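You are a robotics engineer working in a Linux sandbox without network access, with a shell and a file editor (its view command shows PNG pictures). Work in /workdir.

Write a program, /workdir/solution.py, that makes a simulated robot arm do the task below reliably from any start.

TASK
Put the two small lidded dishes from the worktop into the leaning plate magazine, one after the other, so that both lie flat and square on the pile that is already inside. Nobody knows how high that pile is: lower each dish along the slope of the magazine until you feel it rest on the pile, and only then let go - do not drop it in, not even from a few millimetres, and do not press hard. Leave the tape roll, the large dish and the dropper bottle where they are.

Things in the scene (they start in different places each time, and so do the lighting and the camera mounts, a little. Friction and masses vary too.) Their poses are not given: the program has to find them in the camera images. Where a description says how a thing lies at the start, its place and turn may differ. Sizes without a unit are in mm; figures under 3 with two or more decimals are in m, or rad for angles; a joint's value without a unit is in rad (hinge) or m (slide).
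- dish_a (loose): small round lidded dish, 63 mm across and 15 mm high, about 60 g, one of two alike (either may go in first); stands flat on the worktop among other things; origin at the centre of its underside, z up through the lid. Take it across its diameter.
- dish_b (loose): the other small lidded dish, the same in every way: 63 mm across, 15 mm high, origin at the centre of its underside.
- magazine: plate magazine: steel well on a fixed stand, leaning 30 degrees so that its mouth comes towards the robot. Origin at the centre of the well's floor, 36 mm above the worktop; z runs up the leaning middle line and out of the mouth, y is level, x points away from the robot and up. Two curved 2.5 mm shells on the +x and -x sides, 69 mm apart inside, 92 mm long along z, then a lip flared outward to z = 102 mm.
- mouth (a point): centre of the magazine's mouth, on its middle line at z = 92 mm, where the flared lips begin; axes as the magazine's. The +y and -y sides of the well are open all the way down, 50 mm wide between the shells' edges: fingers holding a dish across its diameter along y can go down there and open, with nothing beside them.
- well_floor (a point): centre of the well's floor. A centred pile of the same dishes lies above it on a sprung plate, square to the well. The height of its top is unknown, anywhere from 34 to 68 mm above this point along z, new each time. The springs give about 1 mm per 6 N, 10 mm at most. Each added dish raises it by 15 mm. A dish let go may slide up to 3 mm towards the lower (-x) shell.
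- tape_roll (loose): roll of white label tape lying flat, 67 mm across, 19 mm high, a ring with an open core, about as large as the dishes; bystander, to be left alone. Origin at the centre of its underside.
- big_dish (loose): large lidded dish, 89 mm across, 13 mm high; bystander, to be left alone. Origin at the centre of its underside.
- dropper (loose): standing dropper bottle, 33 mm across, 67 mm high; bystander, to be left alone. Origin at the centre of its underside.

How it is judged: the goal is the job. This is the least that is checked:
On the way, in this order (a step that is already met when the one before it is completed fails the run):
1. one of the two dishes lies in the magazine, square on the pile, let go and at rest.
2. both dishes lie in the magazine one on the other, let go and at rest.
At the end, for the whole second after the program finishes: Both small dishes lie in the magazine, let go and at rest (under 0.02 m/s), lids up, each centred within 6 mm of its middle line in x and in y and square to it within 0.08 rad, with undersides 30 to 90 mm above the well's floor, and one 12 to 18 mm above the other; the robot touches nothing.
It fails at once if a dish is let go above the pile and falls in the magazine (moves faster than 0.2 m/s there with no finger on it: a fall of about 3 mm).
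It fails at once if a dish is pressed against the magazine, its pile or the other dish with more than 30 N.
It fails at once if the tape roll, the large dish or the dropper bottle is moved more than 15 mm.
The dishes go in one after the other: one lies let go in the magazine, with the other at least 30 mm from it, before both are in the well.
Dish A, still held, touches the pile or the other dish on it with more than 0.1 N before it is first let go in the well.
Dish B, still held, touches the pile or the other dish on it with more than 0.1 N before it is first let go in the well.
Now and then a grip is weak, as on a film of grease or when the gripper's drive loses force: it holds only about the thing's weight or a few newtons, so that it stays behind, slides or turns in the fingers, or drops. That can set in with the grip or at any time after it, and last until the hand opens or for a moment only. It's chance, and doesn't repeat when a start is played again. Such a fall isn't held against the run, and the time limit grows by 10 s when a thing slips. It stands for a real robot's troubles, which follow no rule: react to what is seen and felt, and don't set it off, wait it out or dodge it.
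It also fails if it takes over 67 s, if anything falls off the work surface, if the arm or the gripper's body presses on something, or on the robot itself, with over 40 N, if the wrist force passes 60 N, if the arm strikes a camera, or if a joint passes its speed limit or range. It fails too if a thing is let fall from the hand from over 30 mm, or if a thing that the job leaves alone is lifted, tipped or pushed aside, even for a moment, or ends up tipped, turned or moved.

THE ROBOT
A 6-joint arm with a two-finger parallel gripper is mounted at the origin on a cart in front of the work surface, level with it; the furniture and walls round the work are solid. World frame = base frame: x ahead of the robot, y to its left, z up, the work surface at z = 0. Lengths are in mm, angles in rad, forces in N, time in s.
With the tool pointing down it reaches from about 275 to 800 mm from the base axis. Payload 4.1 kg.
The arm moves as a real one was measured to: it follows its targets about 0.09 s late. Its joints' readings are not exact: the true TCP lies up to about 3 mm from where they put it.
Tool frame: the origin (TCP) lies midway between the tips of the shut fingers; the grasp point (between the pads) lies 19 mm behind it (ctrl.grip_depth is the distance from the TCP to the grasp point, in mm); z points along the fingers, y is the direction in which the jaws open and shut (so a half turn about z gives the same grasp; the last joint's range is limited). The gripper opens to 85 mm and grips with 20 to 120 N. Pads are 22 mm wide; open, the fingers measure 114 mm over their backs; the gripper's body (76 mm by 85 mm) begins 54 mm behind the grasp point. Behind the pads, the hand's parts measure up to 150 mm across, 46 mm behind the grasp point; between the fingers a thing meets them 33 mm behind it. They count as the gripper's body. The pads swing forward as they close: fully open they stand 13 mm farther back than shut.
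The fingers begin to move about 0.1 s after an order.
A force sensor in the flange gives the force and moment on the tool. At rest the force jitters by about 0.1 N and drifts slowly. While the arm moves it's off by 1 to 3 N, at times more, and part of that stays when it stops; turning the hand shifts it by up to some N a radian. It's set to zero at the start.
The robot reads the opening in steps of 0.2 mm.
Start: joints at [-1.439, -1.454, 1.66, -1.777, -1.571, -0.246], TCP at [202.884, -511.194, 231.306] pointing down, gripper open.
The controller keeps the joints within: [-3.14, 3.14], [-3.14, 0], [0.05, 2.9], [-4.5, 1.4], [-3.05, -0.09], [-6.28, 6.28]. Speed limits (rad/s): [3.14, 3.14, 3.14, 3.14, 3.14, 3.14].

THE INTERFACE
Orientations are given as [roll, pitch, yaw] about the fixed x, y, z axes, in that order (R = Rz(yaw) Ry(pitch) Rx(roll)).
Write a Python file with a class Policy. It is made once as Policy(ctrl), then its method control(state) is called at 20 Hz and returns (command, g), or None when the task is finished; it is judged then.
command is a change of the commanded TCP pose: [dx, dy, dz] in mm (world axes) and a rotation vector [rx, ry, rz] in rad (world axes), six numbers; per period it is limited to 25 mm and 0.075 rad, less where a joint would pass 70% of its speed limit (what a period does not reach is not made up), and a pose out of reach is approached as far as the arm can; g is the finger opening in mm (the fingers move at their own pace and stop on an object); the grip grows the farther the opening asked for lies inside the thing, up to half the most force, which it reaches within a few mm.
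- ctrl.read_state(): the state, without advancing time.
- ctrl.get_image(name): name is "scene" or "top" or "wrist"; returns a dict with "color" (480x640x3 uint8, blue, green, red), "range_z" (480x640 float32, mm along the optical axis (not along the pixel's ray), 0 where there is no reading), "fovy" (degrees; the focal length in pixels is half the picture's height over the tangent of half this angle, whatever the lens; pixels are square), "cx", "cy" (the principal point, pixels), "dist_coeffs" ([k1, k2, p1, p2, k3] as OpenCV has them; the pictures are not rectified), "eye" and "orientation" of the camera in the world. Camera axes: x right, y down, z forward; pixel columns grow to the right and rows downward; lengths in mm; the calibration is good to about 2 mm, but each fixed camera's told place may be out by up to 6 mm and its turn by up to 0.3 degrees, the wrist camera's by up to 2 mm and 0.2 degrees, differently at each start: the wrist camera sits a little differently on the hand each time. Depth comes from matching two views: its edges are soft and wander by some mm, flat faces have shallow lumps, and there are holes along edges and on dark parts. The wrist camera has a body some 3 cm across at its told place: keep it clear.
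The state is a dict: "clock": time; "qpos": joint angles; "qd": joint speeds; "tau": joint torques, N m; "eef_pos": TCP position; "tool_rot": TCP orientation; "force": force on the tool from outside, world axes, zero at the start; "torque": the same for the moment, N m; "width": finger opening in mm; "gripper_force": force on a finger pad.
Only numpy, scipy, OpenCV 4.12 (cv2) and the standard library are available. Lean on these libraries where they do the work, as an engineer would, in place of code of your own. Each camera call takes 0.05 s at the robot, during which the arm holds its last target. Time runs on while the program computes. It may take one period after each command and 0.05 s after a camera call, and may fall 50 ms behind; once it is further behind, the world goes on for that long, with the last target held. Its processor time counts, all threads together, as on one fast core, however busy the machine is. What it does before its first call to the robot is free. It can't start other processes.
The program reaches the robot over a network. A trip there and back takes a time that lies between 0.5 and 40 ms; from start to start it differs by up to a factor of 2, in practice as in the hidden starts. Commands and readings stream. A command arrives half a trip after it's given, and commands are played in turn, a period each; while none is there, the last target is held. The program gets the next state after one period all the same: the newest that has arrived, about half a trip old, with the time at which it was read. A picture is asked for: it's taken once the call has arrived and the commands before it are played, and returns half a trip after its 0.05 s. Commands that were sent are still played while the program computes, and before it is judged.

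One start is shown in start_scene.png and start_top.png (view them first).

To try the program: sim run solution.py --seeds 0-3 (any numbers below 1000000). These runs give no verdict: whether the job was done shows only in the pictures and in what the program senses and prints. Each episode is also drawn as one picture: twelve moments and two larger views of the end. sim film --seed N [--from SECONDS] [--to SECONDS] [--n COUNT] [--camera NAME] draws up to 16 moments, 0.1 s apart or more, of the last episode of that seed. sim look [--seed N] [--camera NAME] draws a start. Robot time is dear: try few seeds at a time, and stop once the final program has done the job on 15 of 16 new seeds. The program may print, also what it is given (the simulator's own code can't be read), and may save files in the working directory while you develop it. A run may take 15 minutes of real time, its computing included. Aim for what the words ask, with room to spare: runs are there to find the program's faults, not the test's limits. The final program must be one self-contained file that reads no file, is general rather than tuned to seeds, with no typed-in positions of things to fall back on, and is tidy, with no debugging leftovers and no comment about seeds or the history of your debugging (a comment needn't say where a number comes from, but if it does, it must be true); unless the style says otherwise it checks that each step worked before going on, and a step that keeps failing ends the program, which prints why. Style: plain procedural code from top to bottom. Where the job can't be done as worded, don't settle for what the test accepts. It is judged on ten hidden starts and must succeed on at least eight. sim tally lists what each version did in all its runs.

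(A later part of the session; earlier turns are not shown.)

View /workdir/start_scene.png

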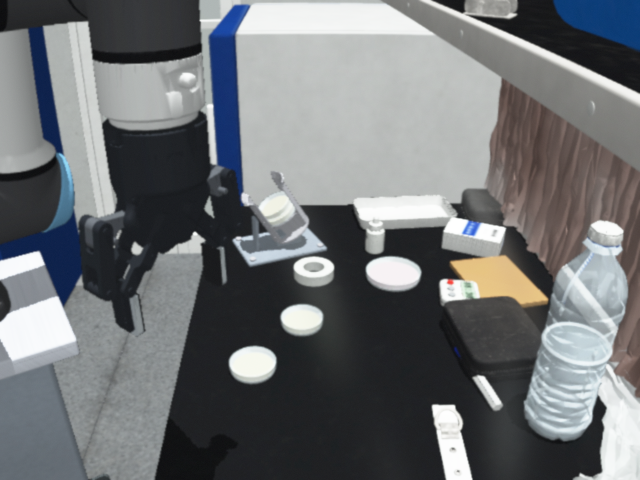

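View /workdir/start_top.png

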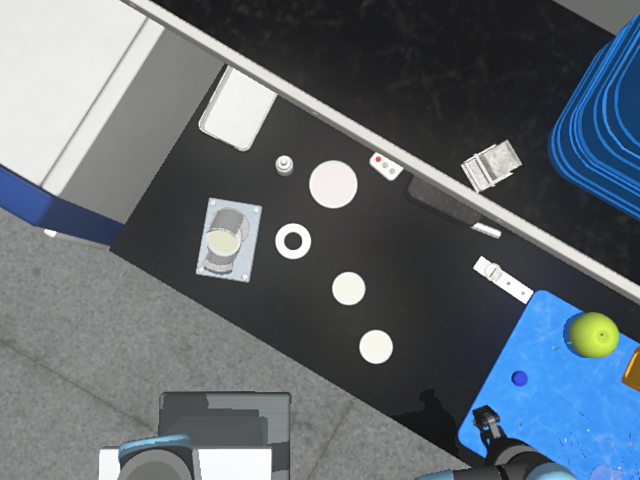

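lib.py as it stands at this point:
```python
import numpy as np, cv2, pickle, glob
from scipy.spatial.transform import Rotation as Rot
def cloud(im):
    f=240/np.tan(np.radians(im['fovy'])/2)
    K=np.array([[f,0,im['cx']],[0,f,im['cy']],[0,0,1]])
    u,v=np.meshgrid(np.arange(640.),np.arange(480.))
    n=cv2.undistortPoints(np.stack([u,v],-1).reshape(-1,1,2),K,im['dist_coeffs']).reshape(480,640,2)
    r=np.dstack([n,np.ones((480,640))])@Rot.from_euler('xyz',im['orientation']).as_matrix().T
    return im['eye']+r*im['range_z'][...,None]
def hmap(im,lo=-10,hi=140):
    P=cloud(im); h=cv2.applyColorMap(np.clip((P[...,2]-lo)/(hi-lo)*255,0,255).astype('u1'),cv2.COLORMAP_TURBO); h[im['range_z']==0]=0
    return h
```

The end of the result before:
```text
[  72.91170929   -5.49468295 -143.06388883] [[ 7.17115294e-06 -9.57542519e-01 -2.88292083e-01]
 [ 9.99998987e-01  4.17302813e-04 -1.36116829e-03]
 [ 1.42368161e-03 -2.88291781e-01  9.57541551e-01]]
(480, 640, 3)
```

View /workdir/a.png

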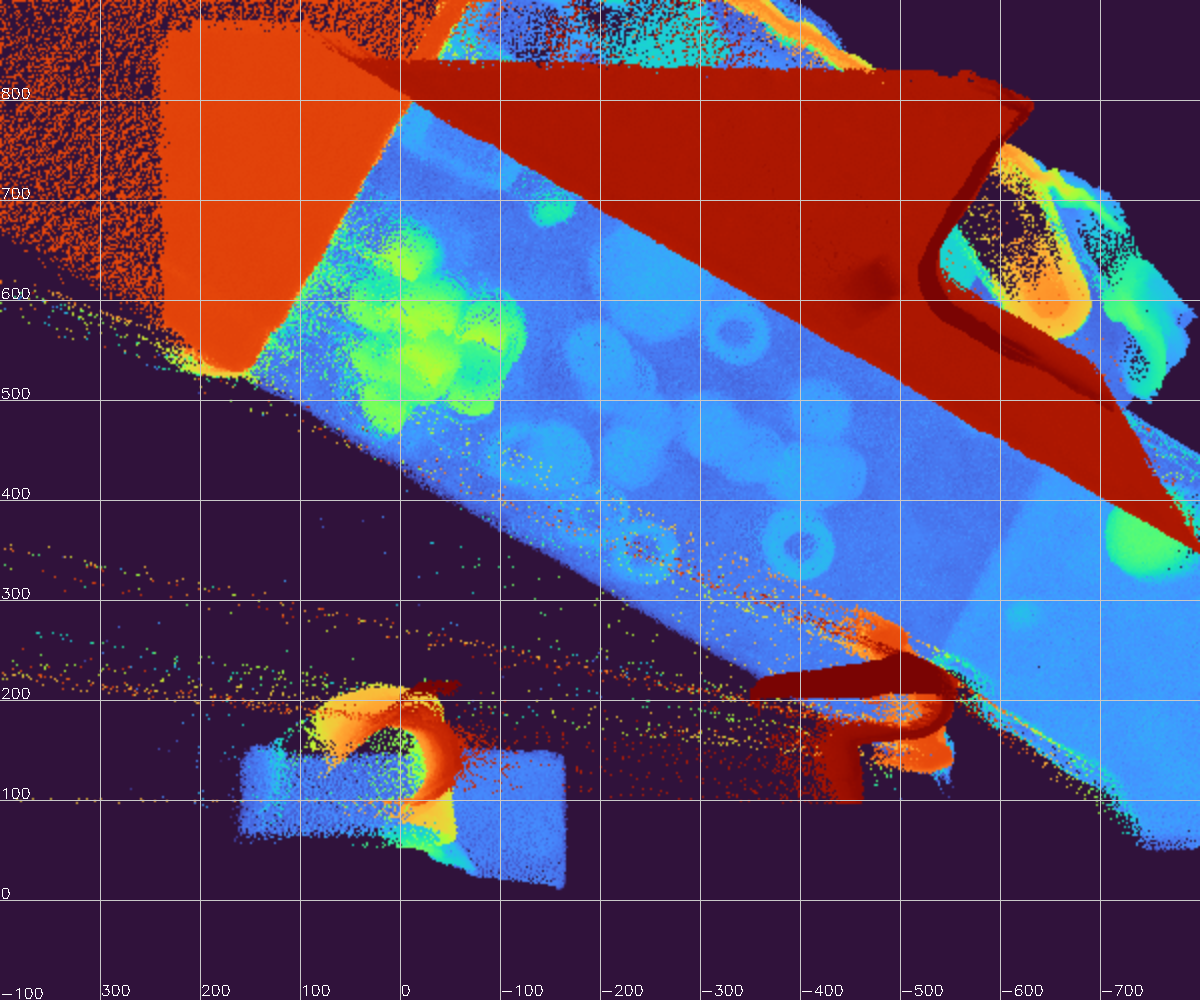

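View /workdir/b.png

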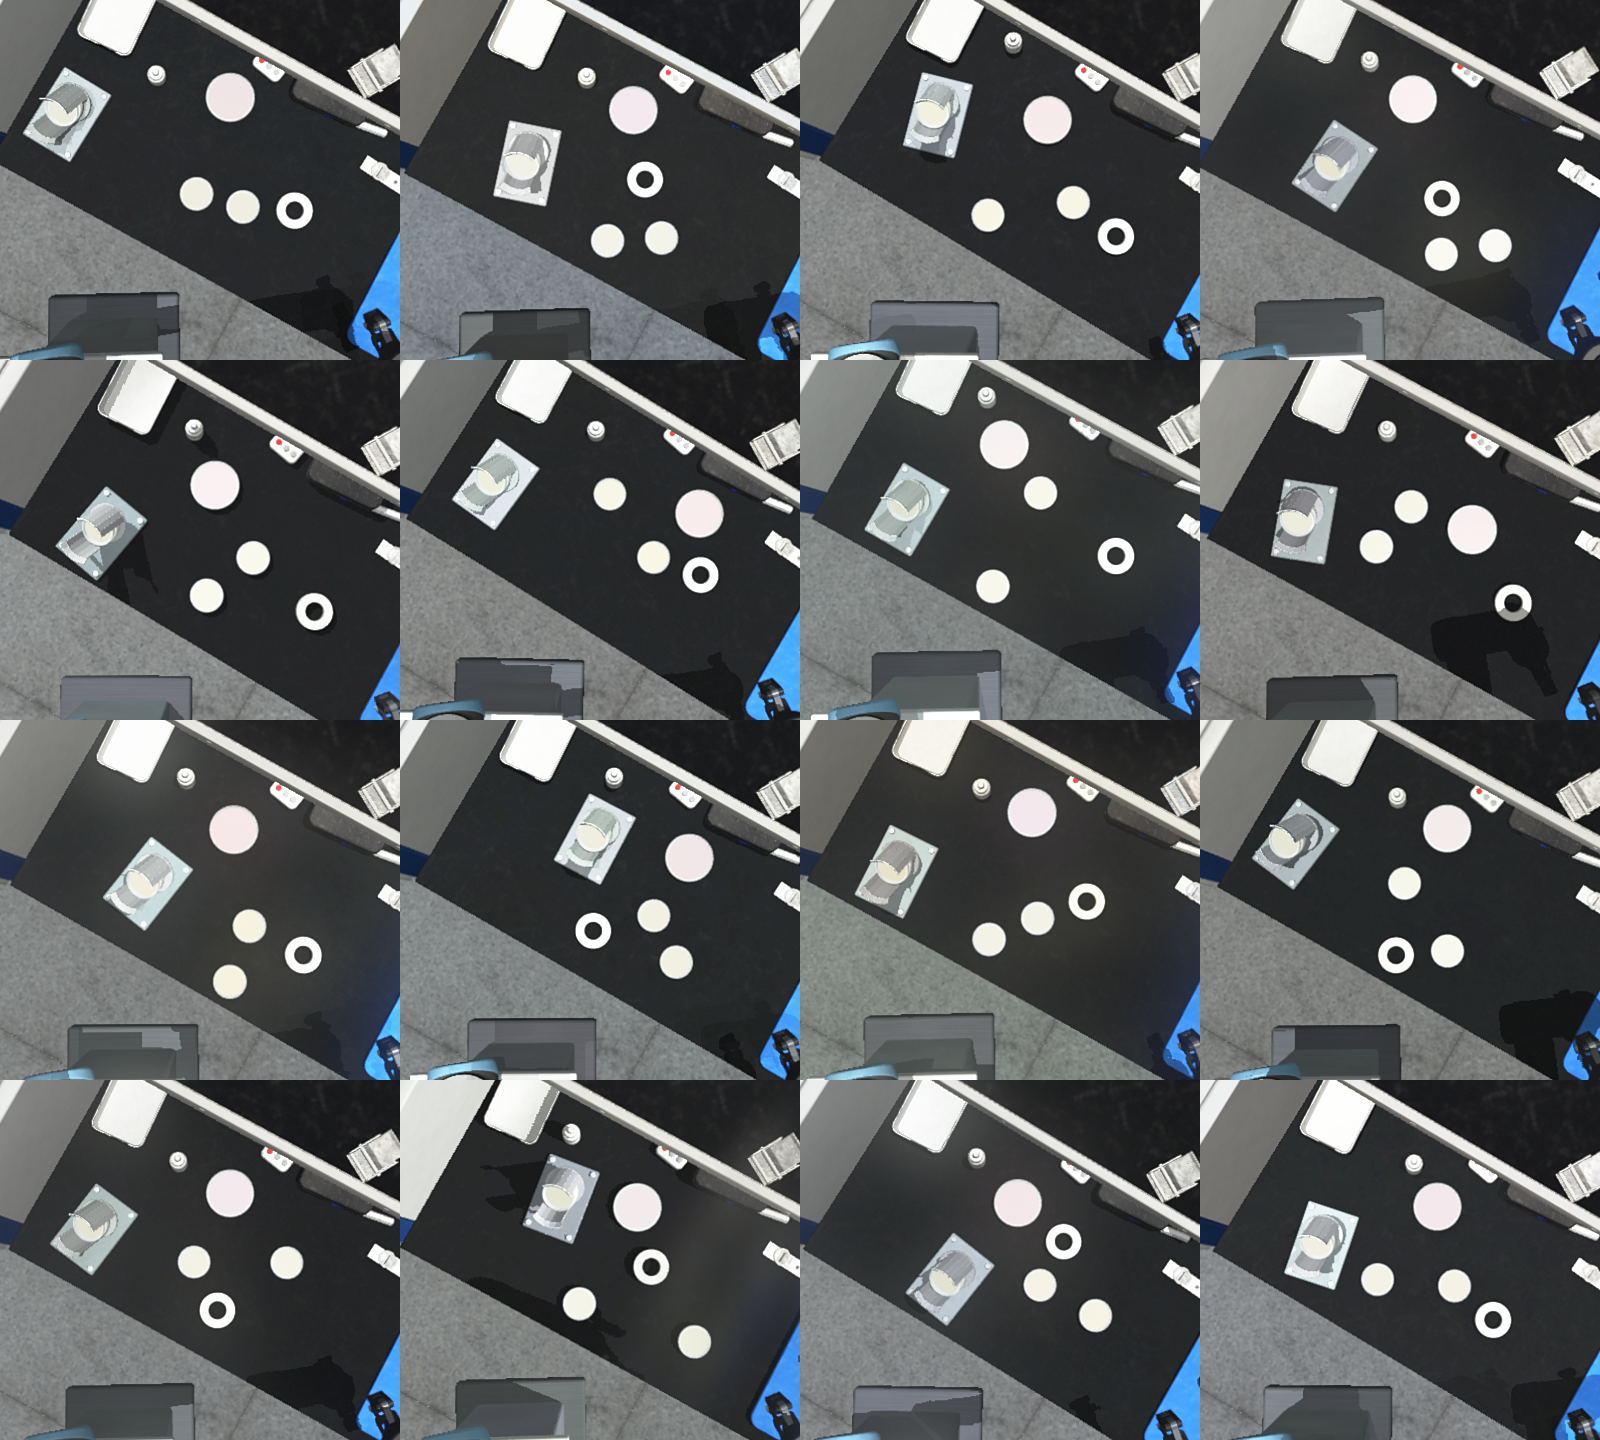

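```bash
cd /workdir; cat >> lib.py <<'E'
from scipy.optimize import least_squares
from scipy import ndimage
def magR(yaw): return Rot.from_euler('ZY',[yaw,-np.pi/6])
def shell_d(q):
    r=np.hypot(q[:,0],q[:,1]); a=np.arctan2(abs(q[:,1]),abs(q[:,0]))
    dr=r-35.75-0.5*np.clip(q[:,2]-92,0,10)
    return np.sqrt(dr**2+(np.maximum(a-.78,0)*r)**2+(q[:,2]-np.clip(q[:,2],0,102))**2)
def pile_d(q,h):
    a=np.hypot(q[:,0],q[:,1])-31.5;b=q[:,2]-h
    return np.hypot(np.maximum(a,0),np.maximum(b,0))-np.minimum(np.maximum(a,b),0)
def coarse(im):
    P=cloud(im); L,n=ndimage.label((P[...,2]>55)&(P[...,2]<160)&(im['range_z']>0)); best=(0,None)
    for k in np.flatnonzero(np.bincount(L.ravel())>600)[1:]:
        p=P[L==k]
        if np.ptp(p[:,:2],axis=0).max()>160: continue
        c=p.mean(0); p=p[::3]
        def res(x):
            q=magR(x[2]).inv().apply(p-[x[0],x[1],36]); return np.minimum(shell_d(q),pile_d(q,x[3]))
        for dy in (-.5,0,.5):
            y=np.arctan2(c[1],c[0])+dy
            s=least_squares(res,[c[0]+30*np.cos(y),c[1]+30*np.sin(y),y,50],loss='soft_l1',f_scale=2,x_scale=[1,1,.03,1])
            sc=np.mean(s.fun<4)
            if sc>best[0]: best=(sc,s.x)
    return best
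def discs(im):
    P=cloud(im); g=cv2.cvtColor(im['color'],cv2.COLOR_BGR2GRAY); L,n=ndimage.label(g>110);o=[]
    for k in range(1,n+1):
        m=L==k
        if 700<m.sum()<1000 and ndimage.binary_fill_holes(m).sum()==m.sum():
            p=P[m&(im['range_z']>0)]
            if np.ptp(p[:,:2],axis=0).max()<70 and np.median(p[:,2])<25:o.append(p.mean(0))
    return o
E
python3 -c "
from lib import *
for f in sorted(glob.glob('d/s_*')):
  d=pickle.load(open(f,'rb'));print(coarse(d['top']),discs(d['top']))"
cat lib.py > ex.py; cat >> ex.py <<'E'
FLIP=Rot.from_euler('x',np.pi)
class Policy:
    def __init__(s,c):
        s.c=c;s.st=c.read_state();s.p=s.st['eef_pos'].copy();s.R=Rot.from_euler('xyz',s.st['tool_rot']);s.g=85;s.gen=s.run();s.log=[];s.im=[]
    def control(s,st):
        s.st=st;s.log.append(dict(st,cmd=s.p.copy()));return next(s.gen,None)
    def step(s,p,R):
        c=np.r_[p-s.p,(R*s.R.inv()).as_rotvec()];s.p=p;s.R=R;return c,s.g
    def move(s,p,R,v=200):
        p0,R0=s.p,s.R;w=(R*R0.inv()).as_rotvec();n=int(20*max(np.linalg.norm(p-p0)/v,np.linalg.norm(w)/.7,.5))
        for i in range(1,n+1):
            t=(1-np.cos(np.pi*i/n))/2;yield s.step(p0+(p-p0)*t,Rot.from_rotvec(w*t)*R0)
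    def wait(s,n):
        for i in range(n): yield s.step(s.p,s.R)
    def snap(s):
        yield from s.wait(6); s.im.append((s.c.get_image('wrist'),s.st))
    def run(s):
        top=s.c.get_image('top');_,x=coarse(top);D=discs(top);M=magR(x[2]);o=np.array([x[0],x[1],36])
        for q in ([0,0,170],[-30,0,130],[0,0,125],[-60,0,140]):
            yield from s.move(o+M.apply(q),M*FLIP);yield from s.snap()
        yield from s.move(o+M.apply([0,0,170]),M*FLIP)
        d=D[-1];R=Rot.from_euler('z',np.arctan2(d[1],d[0]))*FLIP
        yield from s.move(np.r_[d[:2],150],R)
        yield from s.move(np.r_[d[:2],60],R);yield from s.snap()
        P=cloud(s.im[-1][0]);m=(np.hypot(P[...,0]-d[0],P[...,1]-d[1])<45)&(P[...,2]>12)&(P[...,2]<20);d=P[m].mean(0);print(d,D)
        yield from s.move(np.r_[d[:2],0],R,60);yield from s.snap()
        s.g=50;yield from s.wait(15);yield from s.snap()
        yield from s.move(np.r_[d[:2],25],R,60);yield from s.snap();yield from s.wait(10)
        f=s.st['force'][2]
        while s.st['force'][2]-f<6 and s.p[2]>-3: yield s.step(s.p-[0,0,.4],R)
        yield from s.wait(10)
        s.g=85;yield from s.wait(15)
        yield from s.move(np.r_[d[:2],60],R);yield from s.snap()
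        pickle.dump((x,s.im,s.log),open('/workdir/d/ex.pkl','wb'))
E
sim run ex.py --seeds 0; python3 -c "
from lib import *
np.set_printoptions(precision=2,suppress=True)
x,I,L=pickle.load(open('d/ex.pkl','rb'))
t=[np.hstack([i['color'],hmap(i)]) for i,s in I]
cv2.imwrite('a.png',np.vstack(t[:4]));cv2.imwrite('b.png',np.vstack(t[4:8]))
for l in L[::3]: print(round(l['clock'],2),l['cmd'],l['eef_pos']-l['cmd'],l['force'],l['width'],round(l['gripper_force'],1))
"
```

View /workdir/a.png

View /workdir/b.png

```text
(np.float64(0.7405940594059406), array([ 6.48818500e+02, -2.86533642e+00, -4.82452195e-01,  3.94697616e+01])) [array([ 442.56395639, -229.6859854 ,   16.54744244]), array([ 418.78750523, -397.26159023,   16.96448969])]
(np.float64(0.760539629005059), array([593.35866905, -18.47772598,  -0.67578878,  55.60604356])) [array([ 481.72313145, -306.76045561,   10.33501391]), array([ 431.68809976, -148.61150162,   12.56664055])]
(np.float64(0.8209219858156028), array([ 5.71067748e+02, -8.27385503e+01, -1.68629570e-01,  4.42390608e+01])) [array([ 512.57941319, -213.19701936,   11.31141137]), array([ 443.67448156, -343.88708327,   12.78163931])]
(np.float64(0.7715179968701096), array([553.96733134, -31.46220961,  -0.7453513 ,  66.15715015])) [array([ 547.27490433, -195.8419845 ,   15.97212848]), array([ 447.44967338, -155.14080279,   15.6316308 ])]
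(np.float64(0.783109404990403), array([ 5.92265796e+02, -3.51407230e+01, -3.35410058e-01,  4.05287486e+01])) [array([ 489.69322215, -420.05435444,   14.3033936 ]), array([ 467.56881479, -316.60878369,   13.71562998])]
(np.float64(0.7852459016393443), array([544.11473732, -30.13145786,  -0.73778248,  54.90853323])) [array([ 477.61321033, -243.29144266,   13.45015653]), array([ 426.0733402 , -432.92017934,   12.60090799])]
seed 0: ran (18.71 s, 0.17 s of it while the program computed)
  peaks (forces smoothed over 0.04 s; joint_speed as a share of its limit): {'wrist_N': 15.91, 'joint_speed': 0.48}
  printed:
    [ 445.55396869 -157.01558537   16.60450366] [array([ 547.20513577, -195.920915  ,   16.62625117]), array([ 447.44962344, -155.11351272,   15.15155591])]
seed 0 drawn, picture: /workdir/pics/film_7_0.png
1 run
0.0 [ 202.88 -511.18  231.3 ] [0. 0. 0.] [0. 0. 0.] 85.34 0.0
0.38 [ 204.65 -507.9   231.  ] [-1.22 -2.29  0.19] [-0.59 -0.44  0.47] 85.0 0.0
0.53 [ 209.91 -498.12  230.12] [-3.06 -5.7   0.47] [-0.73 -0.66 -1.04] 85.0 0.0
0.68 [ 218.55 -482.08  228.68] [-4.78 -8.96  0.77] [-1.53 -0.14 -0.35] 85.0 0.0
0.82 [ 230.34 -460.19  226.71] [ -6.39 -12.     1.08] [-1.08 -0.54 -0.01] 85.0 0.0
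0.97 [ 244.99 -432.98  224.26] [ -7.83 -14.74   1.36] [-1.28 -0.28 -0.65] 85.0 0.0
1.12 [ 262.15 -401.12  221.39] [ -9.07 -17.11   1.58] [-0.88  0.17 -0.54] 85.0 0.0
1.27 [ 281.39 -365.4   218.17] [-10.08 -19.09   1.8 ] [-1.45 -0.4  -0.13] 85.0 0.0
1.43 [ 302.24 -326.69  214.69] [-10.84 -20.57   1.92] [-0.92 -0.21 -1.77] 85.0 0.0
1.57 [ 324.18 -285.95  211.02] [-11.34 -21.58   2.01] [-1.7   0.21 -0.9 ] 85.0 0.0
1.73 [ 346.68 -244.19  207.26] [-11.56 -22.06   2.04] [-1.17  0.69 -1.84] 85.0 0.0
1.88 [ 369.17 -202.42  203.5 ] [-11.51 -22.03   2.02] [-1.31 -0.03 -1.68] 85.0 0.0
2.02 [ 391.11 -161.68  199.83] [-11.22 -21.41   1.95] [-0.95  0.45 -2.51] 85.0 0.0
2.17 [ 411.96 -122.97  196.35] [-10.64 -20.28   1.84] [-2.69 -0.02 -1.89] 85.0 0.0
2.33 [431.2  -87.25 193.13] [ -9.79 -18.62   1.72] [-1.81  0.05 -1.94] 85.0 0.0
2.48 [448.36 -55.39 190.26] [ -8.72 -16.5    1.51] [-2.38 -0.25 -2.61] 85.0 0.0
2.62 [463.01 -28.18 187.81] [ -7.4  -13.98   1.28] [-2.01 -0.75 -2.65] 85.0 0.0
2.77 [474.8   -6.29 185.84] [ -5.9  -11.08   0.99] [-1.94  0.2  -3.35] 85.0 0.0
2.92 [483.44   9.74 184.4 ] [-4.24 -7.94  0.72] [-1.19 -0.38 -2.95] 85.0 0.0
3.08 [488.71  19.52 183.52] [-2.49 -4.6   0.38] [-1.4   0.03 -2.65] 85.0 0.0
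3.23 [490.48  22.81 183.22] [-0.67 -1.18  0.03] [-2.09 -0.97 -2.14] 85.0 0.0
3.38 [490.48  22.81 183.22] [-0.01  0.01 -0.02] [-2.63 -0.98 -2.3 ] 85.0 0.0
3.52 [490.48  22.81 183.22] [ 0.01 -0.01  0.02] [-2.44 -0.79 -2.42] 85.0 0.0
3.73 [489.53  23.6  172.99] [ 0.8  -0.55  7.08] [-2.15 -0.45 -1.69] 85.0 0.0
3.88 [487.48  25.32 150.73] [ 1.3  -0.93 12.06] [-1.56 -0.85 -2.26] 85.0 0.0
4.03 [486.01  26.56 134.8 ] [ 0.6  -0.57  6.96] [-2.8   0.08 -2.88] 85.0 0.0
4.18 [485.89  26.65 133.58] [-0.11 -0.02  0.15] [-2.17 -0.52 -2.99] 85.0 0.0
4.33 [485.89  26.65 133.58] [-0.   -0.   -0.02] [-2.   -0.35 -2.47] 85.0 0.0
4.53 [487.98  24.9  134.6 ] [-1.69  1.4  -0.83] [-2.52  0.09 -2.91] 85.0 0.0
4.68 [496.81  17.5  138.92] [-4.95  4.19 -2.46] [-3.23 -0.81 -2.39] 85.0 0.0
4.83 [505.64  10.1  143.23] [-4.22  3.59 -2.05] [-2.13 -0.67 -2.77] 85.0 0.0
4.98 [507.72   8.35 144.25] [-0.53  0.39 -0.21] [-2.13 -0.7  -2.87] 85.0 0.0
5.13 [507.72   8.35 144.25] [ 0.01 -0.03  0.01] [-2.84 -0.59 -2.82] 85.0 0.0
5.34 [506.6    9.29 143.84] [ 1.06 -0.84  0.43] [-2.43 -0.79 -2.44] 85.0 0.0
5.49 [491.98  21.55 138.38] [ 8.8  -7.41  3.31] [-1.09 -2.   -1.91] 85.0 0.0
5.64 [471.54  38.68 130.75] [10.44 -8.71  3.86] [-2.83 -0.6  -2.71] 85.0 0.0
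5.79 [462.15  46.56 127.24] [ 3.48 -2.84  1.27] [-2.83 -0.18 -2.65] 85.0 0.0
5.94 [462.15  46.56 127.24] [0.06 0.03 0.07] [-1.83 -0.68 -2.83] 85.0 0.0
6.09 [462.15  46.56 127.24] [0.02 0.01 0.04] [-1.66 -0.82 -2.68] 85.0 0.0
6.29 [467.99  41.66 138.78] [-4.12  3.34 -8.05] [-3.13 -0.31 -3.71] 85.0 0.0
6.44 [480.69  31.01 163.88] [ -6.78   5.74 -13.63] [-2.8  -0.08 -3.55] 85.0 0.0
6.59 [489.78  23.39 181.85] [-3.85  3.39 -7.87] [-2.1  -0.95 -1.97] 85.0 0.0
6.74 [489.18  17.44 182.22] [1.01 4.5  0.65] [-2.45  1.13 -2.27] 85.0 0.0
6.89 [482.79  -8.97 177.29] [ 3.7  15.6   2.63] [-2.61  0.95 -0.69] 85.0 0.0
7.04 [472.7 -50.7 169.5] [ 5.61 22.71  3.98] [-3.39  0.2  -0.79] 85.0 0.0
7.19 [461.61 -96.58 160.93] [ 6.05 23.68  4.33] [-3.79  0.15 -0.69] 85.0 0.0
7.34 [ 452.48 -134.3   153.89] [ 4.8  18.33  3.52] [-3.22 -2.08 -0.62] 85.0 0.0
7.49 [ 447.78 -153.76  150.25] [2.22 8.09 1.58] [-4.61 -1.39  0.41] 85.0 0.0
7.64 [ 447.45 -155.11  141.41] [ 0.37 -0.03  7.1 ] [-4.28 -0.85  1.16] 85.0 0.0
7.79 [ 447.45 -155.11  105.  ] [ 0.46 -0.37 20.66] [-4.62 -0.3   1.23] 85.0 0.0
7.94 [ 447.45 -155.11   68.59] [ 0.13 -0.07 17.51] [-5.44 -0.87 -0.54] 85.0 0.0
8.09 [ 447.45 -155.11   60.  ] [-0.4   0.24  1.95] [-4.68 -0.17 -1.33] 85.0 0.0
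8.24 [ 447.45 -155.11   60.  ] [-0.06  0.04 -0.1 ] [-4.85 -0.89  0.34] 85.0 0.0
8.44 [ 447.44 -155.13   59.63] [ 0.03 -0.01  0.36] [-5.14 -0.82  0.41] 85.0 0.0
8.59 [ 447.27 -155.3    54.27] [0.2  0.03 3.37] [-4.77 -0.87  0.08] 85.0 0.0
8.74 [ 446.93 -155.63   43.62] [0.29 0.12 5.99] [-4.35 -0.8   0.39] 85.0 0.0
8.89 [ 446.5  -156.06   30.  ] [0.3  0.17 7.3 ] [-5.09 -0.99  0.05] 85.0 0.0
9.04 [ 446.07 -156.5    16.38] [0.24 0.2  7.01] [-5.18 -1.29  0.01] 85.0 0.0
9.19 [ 445.73 -156.83    5.73] [0.15 0.18 5.21] [-4.61 -1.9   0.21] 85.0 0.0
9.34 [ 445.57 -157.      0.37] [0.02 0.1  2.28] [-3.96 -0.55 -0.35] 85.0 0.0
9.49 [ 445.55 -157.02    0.  ] [-0.06  0.04  0.04] [-4.74 -1.14 -0.61] 85.0 0.0
9.64 [ 445.55 -157.02    0.  ] [ 0.01 -0.03  0.01] [-4.44 -1.26 -0.41] 85.0 0.0
9.85 [ 445.55 -157.02    0.  ] [-0.   -0.02 -0.  ] [-4.5  -1.13 -0.14] 85.0 0.0
10.0 [ 445.55 -157.02    0.  ] [0.   0.   0.01] [-4.58 -1.35 -0.31] 65.79 0.0
10.15 [ 445.55 -157.02    0.  ] [ 0.43 -0.28  0.6 ] [-6.89  0.82 12.49] 60.52 61.7
10.3 [ 445.55 -157.02    0.  ] [ 0.44 -0.3   0.61] [-6.86  0.71 12.64] 60.52 61.7
10.45 [ 445.55 -157.02    0.  ] [ 0.45 -0.3   0.61] [-6.87  0.89 12.42] 60.52 61.7
10.6 [ 445.55 -157.02    0.  ] [ 0.44 -0.29  0.61] [-6.56  0.94 12.84] 60.52 61.7
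10.75 [ 445.55 -157.02    0.  ] [ 0.44 -0.29  0.61] [-7.16  1.03 12.46] 60.52 61.7
10.95 [ 445.55 -157.02    2.39] [ 0.28 -0.19 -1.55] [-4.22 -0.81 -1.58] 60.35 64.7
11.1 [ 445.55 -157.02   12.5 ] [-0.13  0.09 -5.78] [-4.96 -1.81 -1.96] 60.35 64.7
11.25 [ 445.55 -157.02   22.61] [-0.    0.01 -4.93] [-5.09 -0.97 -0.96] 60.35 64.7
11.4 [ 445.55 -157.02   25.  ] [ 0.11 -0.05 -0.57] [-5.09 -0.94 -0.59] 60.35 64.7
11.55 [ 445.55 -157.02   25.  ] [ 0.01 -0.02 -0.  ] [-4.61 -0.49 -1.34] 60.35 64.7
11.76 [ 445.55 -157.02   25.  ] [-0.03  0.03 -0.05] [-4.87 -0.58 -1.4 ] 60.35 64.7
11.91 [ 445.55 -157.02   25.  ] [-0.02  0.02 -0.03] [-4.98 -0.82 -1.22] 60.35 64.7
12.06 [ 445.55 -157.02   25.  ] [-0.02  0.03 -0.03] [-4.58 -0.62 -1.38] 60.35 64.7
12.21 [ 445.55 -157.02   25.  ] [-0.03  0.01 -0.03] [-5.11 -0.69 -1.24] 60.35 64.7
12.36 [ 445.55 -157.02   23.8 ] [-0.01  0.02  0.59] [-4.8  -0.53 -1.33] 60.35 64.7
12.51 [ 445.55 -157.02   22.6 ] [-0.03  0.02  0.6 ] [-4.45 -0.3  -1.12] 60.35 64.7
12.66 [ 445.55 -157.02   21.4 ] [-0.03  0.02  0.59] [-4.14 -0.48 -0.55] 60.35 64.7
12.81 [ 445.55 -157.02   20.2 ] [-0.01  0.02  0.61] [-3.99  0.15 -0.83] 60.35 64.7
12.96 [ 445.55 -157.02   19.  ] [-0.03  0.01  0.6 ] [-4.15 -1.04 -0.44] 60.35 64.7
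13.11 [ 445.55 -157.02   17.8 ] [-0.03  0.03  0.59] [-4.14 -0.69 -0.68] 60.35 64.7
13.26 [ 445.55 -157.02   16.6 ] [-0.03  0.02  0.58] [-4.48 -1.16 -0.79] 60.35 64.7
13.41 [ 445.55 -157.02   15.4 ] [-0.02  0.01  0.6 ] [-5.24 -1.19 -0.61] 60.35 64.7
13.56 [ 445.55 -157.02   14.2 ] [-0.03  0.02  0.58] [-5.39 -0.89 -0.55] 60.35 64.7
13.71 [ 445.55 -157.02   13.  ] [-0.02  0.01  0.6 ] [-4.92 -1.32 -0.67] 60.35 64.7
13.86 [ 445.55 -157.02   11.8 ] [-0.03  0.02  0.6 ] [-5.   -1.08 -0.58] 60.35 64.7
14.01 [ 445.55 -157.02   10.6 ] [-0.03  0.01  0.6 ] [-5.2  -0.53 -0.4 ] 60.35 64.7
14.16 [ 445.55 -157.02    9.4 ] [-0.04  0.03  0.59] [-4.94 -0.52 -0.54] 60.35 64.7
14.31 [ 445.55 -157.02    8.2 ] [-0.03  0.02  0.59] [-5.13 -0.69 -0.46] 60.35 64.7
14.46 [ 445.55 -157.02    7.  ] [-0.02  0.01  0.59] [-4.83 -1.26 -0.66] 60.35 64.7
14.61 [ 445.55 -157.02    5.8 ] [-0.03  0.02  0.59] [-4.91 -1.36 -0.61] 60.35 64.7
14.76 [ 445.55 -157.02    4.6 ] [-0.03  0.02  0.59] [-4.79 -1.08 -1.14] 60.35 64.7
14.91 [ 445.55 -157.02    3.4 ] [-0.04  0.02  0.58] [-4.82 -1.19 -0.96] 60.35 64.7
15.06 [ 445.55 -157.02    2.2 ] [-0.04  0.02  0.59] [-4.87 -0.72 -0.74] 60.35 64.7
15.21 [ 445.55 -157.02    1.  ] [-0.04  0.02  0.59] [-5.17 -1.34 -0.44] 60.35 64.7
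15.36 [ 445.55 -157.02    0.2 ] [ 0.16 -0.12  0.48] [-7.69  0.31 11.48] 60.35 65.6
15.51 [ 445.55 -157.02    0.2 ] [ 0.32 -0.22  0.49] [-7.81  0.15 10.92] 60.35 65.7
15.66 [ 445.55 -157.02    0.2 ] [ 0.3  -0.2   0.47] [-7.66  0.24 10.61] 60.35 65.7
15.81 [ 445.55 -157.02    0.2 ] [ 0.33 -0.22  0.5 ] [-7.76 -0.12 10.91] 60.35 65.6
15.96 [ 445.55 -157.02    0.2 ] [ 0.1  -0.07  0.2 ] [-4.95 -0.96 -0.19] 66.3 0.0
16.11 [ 445.55 -157.02    0.2 ] [ 0.01 -0.02  0.02] [-4.86 -1.1  -0.24] 84.66000000000001 0.0
16.26 [ 445.55 -157.02    0.2 ] [ 0.   -0.01  0.02] [-4.68 -0.81 -0.1 ] 85.0 0.0
16.41 [ 445.55 -157.02    0.2 ] [-0.    0.   -0.01] [-4.89 -1.   -0.05] 85.0 0.0
16.56 [ 445.55 -157.02    0.2 ] [-0.    0.01 -0.01] [-4.89 -1.08 -0.13] 85.0 0.0
16.71 [ 445.55 -157.02   12.53] [-0.23  0.13 -8.51] [-4.96 -0.15 -1.74] 85.0 0.0
16.86 [ 445.55 -157.02   39.34] [ -0.1    0.04 -14.5 ] [-4.19 -1.09 -0.46] 85.0 0.0
17.01 [ 445.55 -157.02   58.54] [ 0.23 -0.16 -8.45] [-4.47 -1.95  1.16] 85.0 0.0
17.16 [ 445.55 -157.02   60.  ] [ 0.26 -0.16 -0.13] [-4.99 -0.81  0.3 ] 85.0 0.0
17.31 [ 445.55 -157.02   60.  ] [ 0.03 -0.03  0.05] [-5.09 -0.99 -0.63] 85.0 0.0
```

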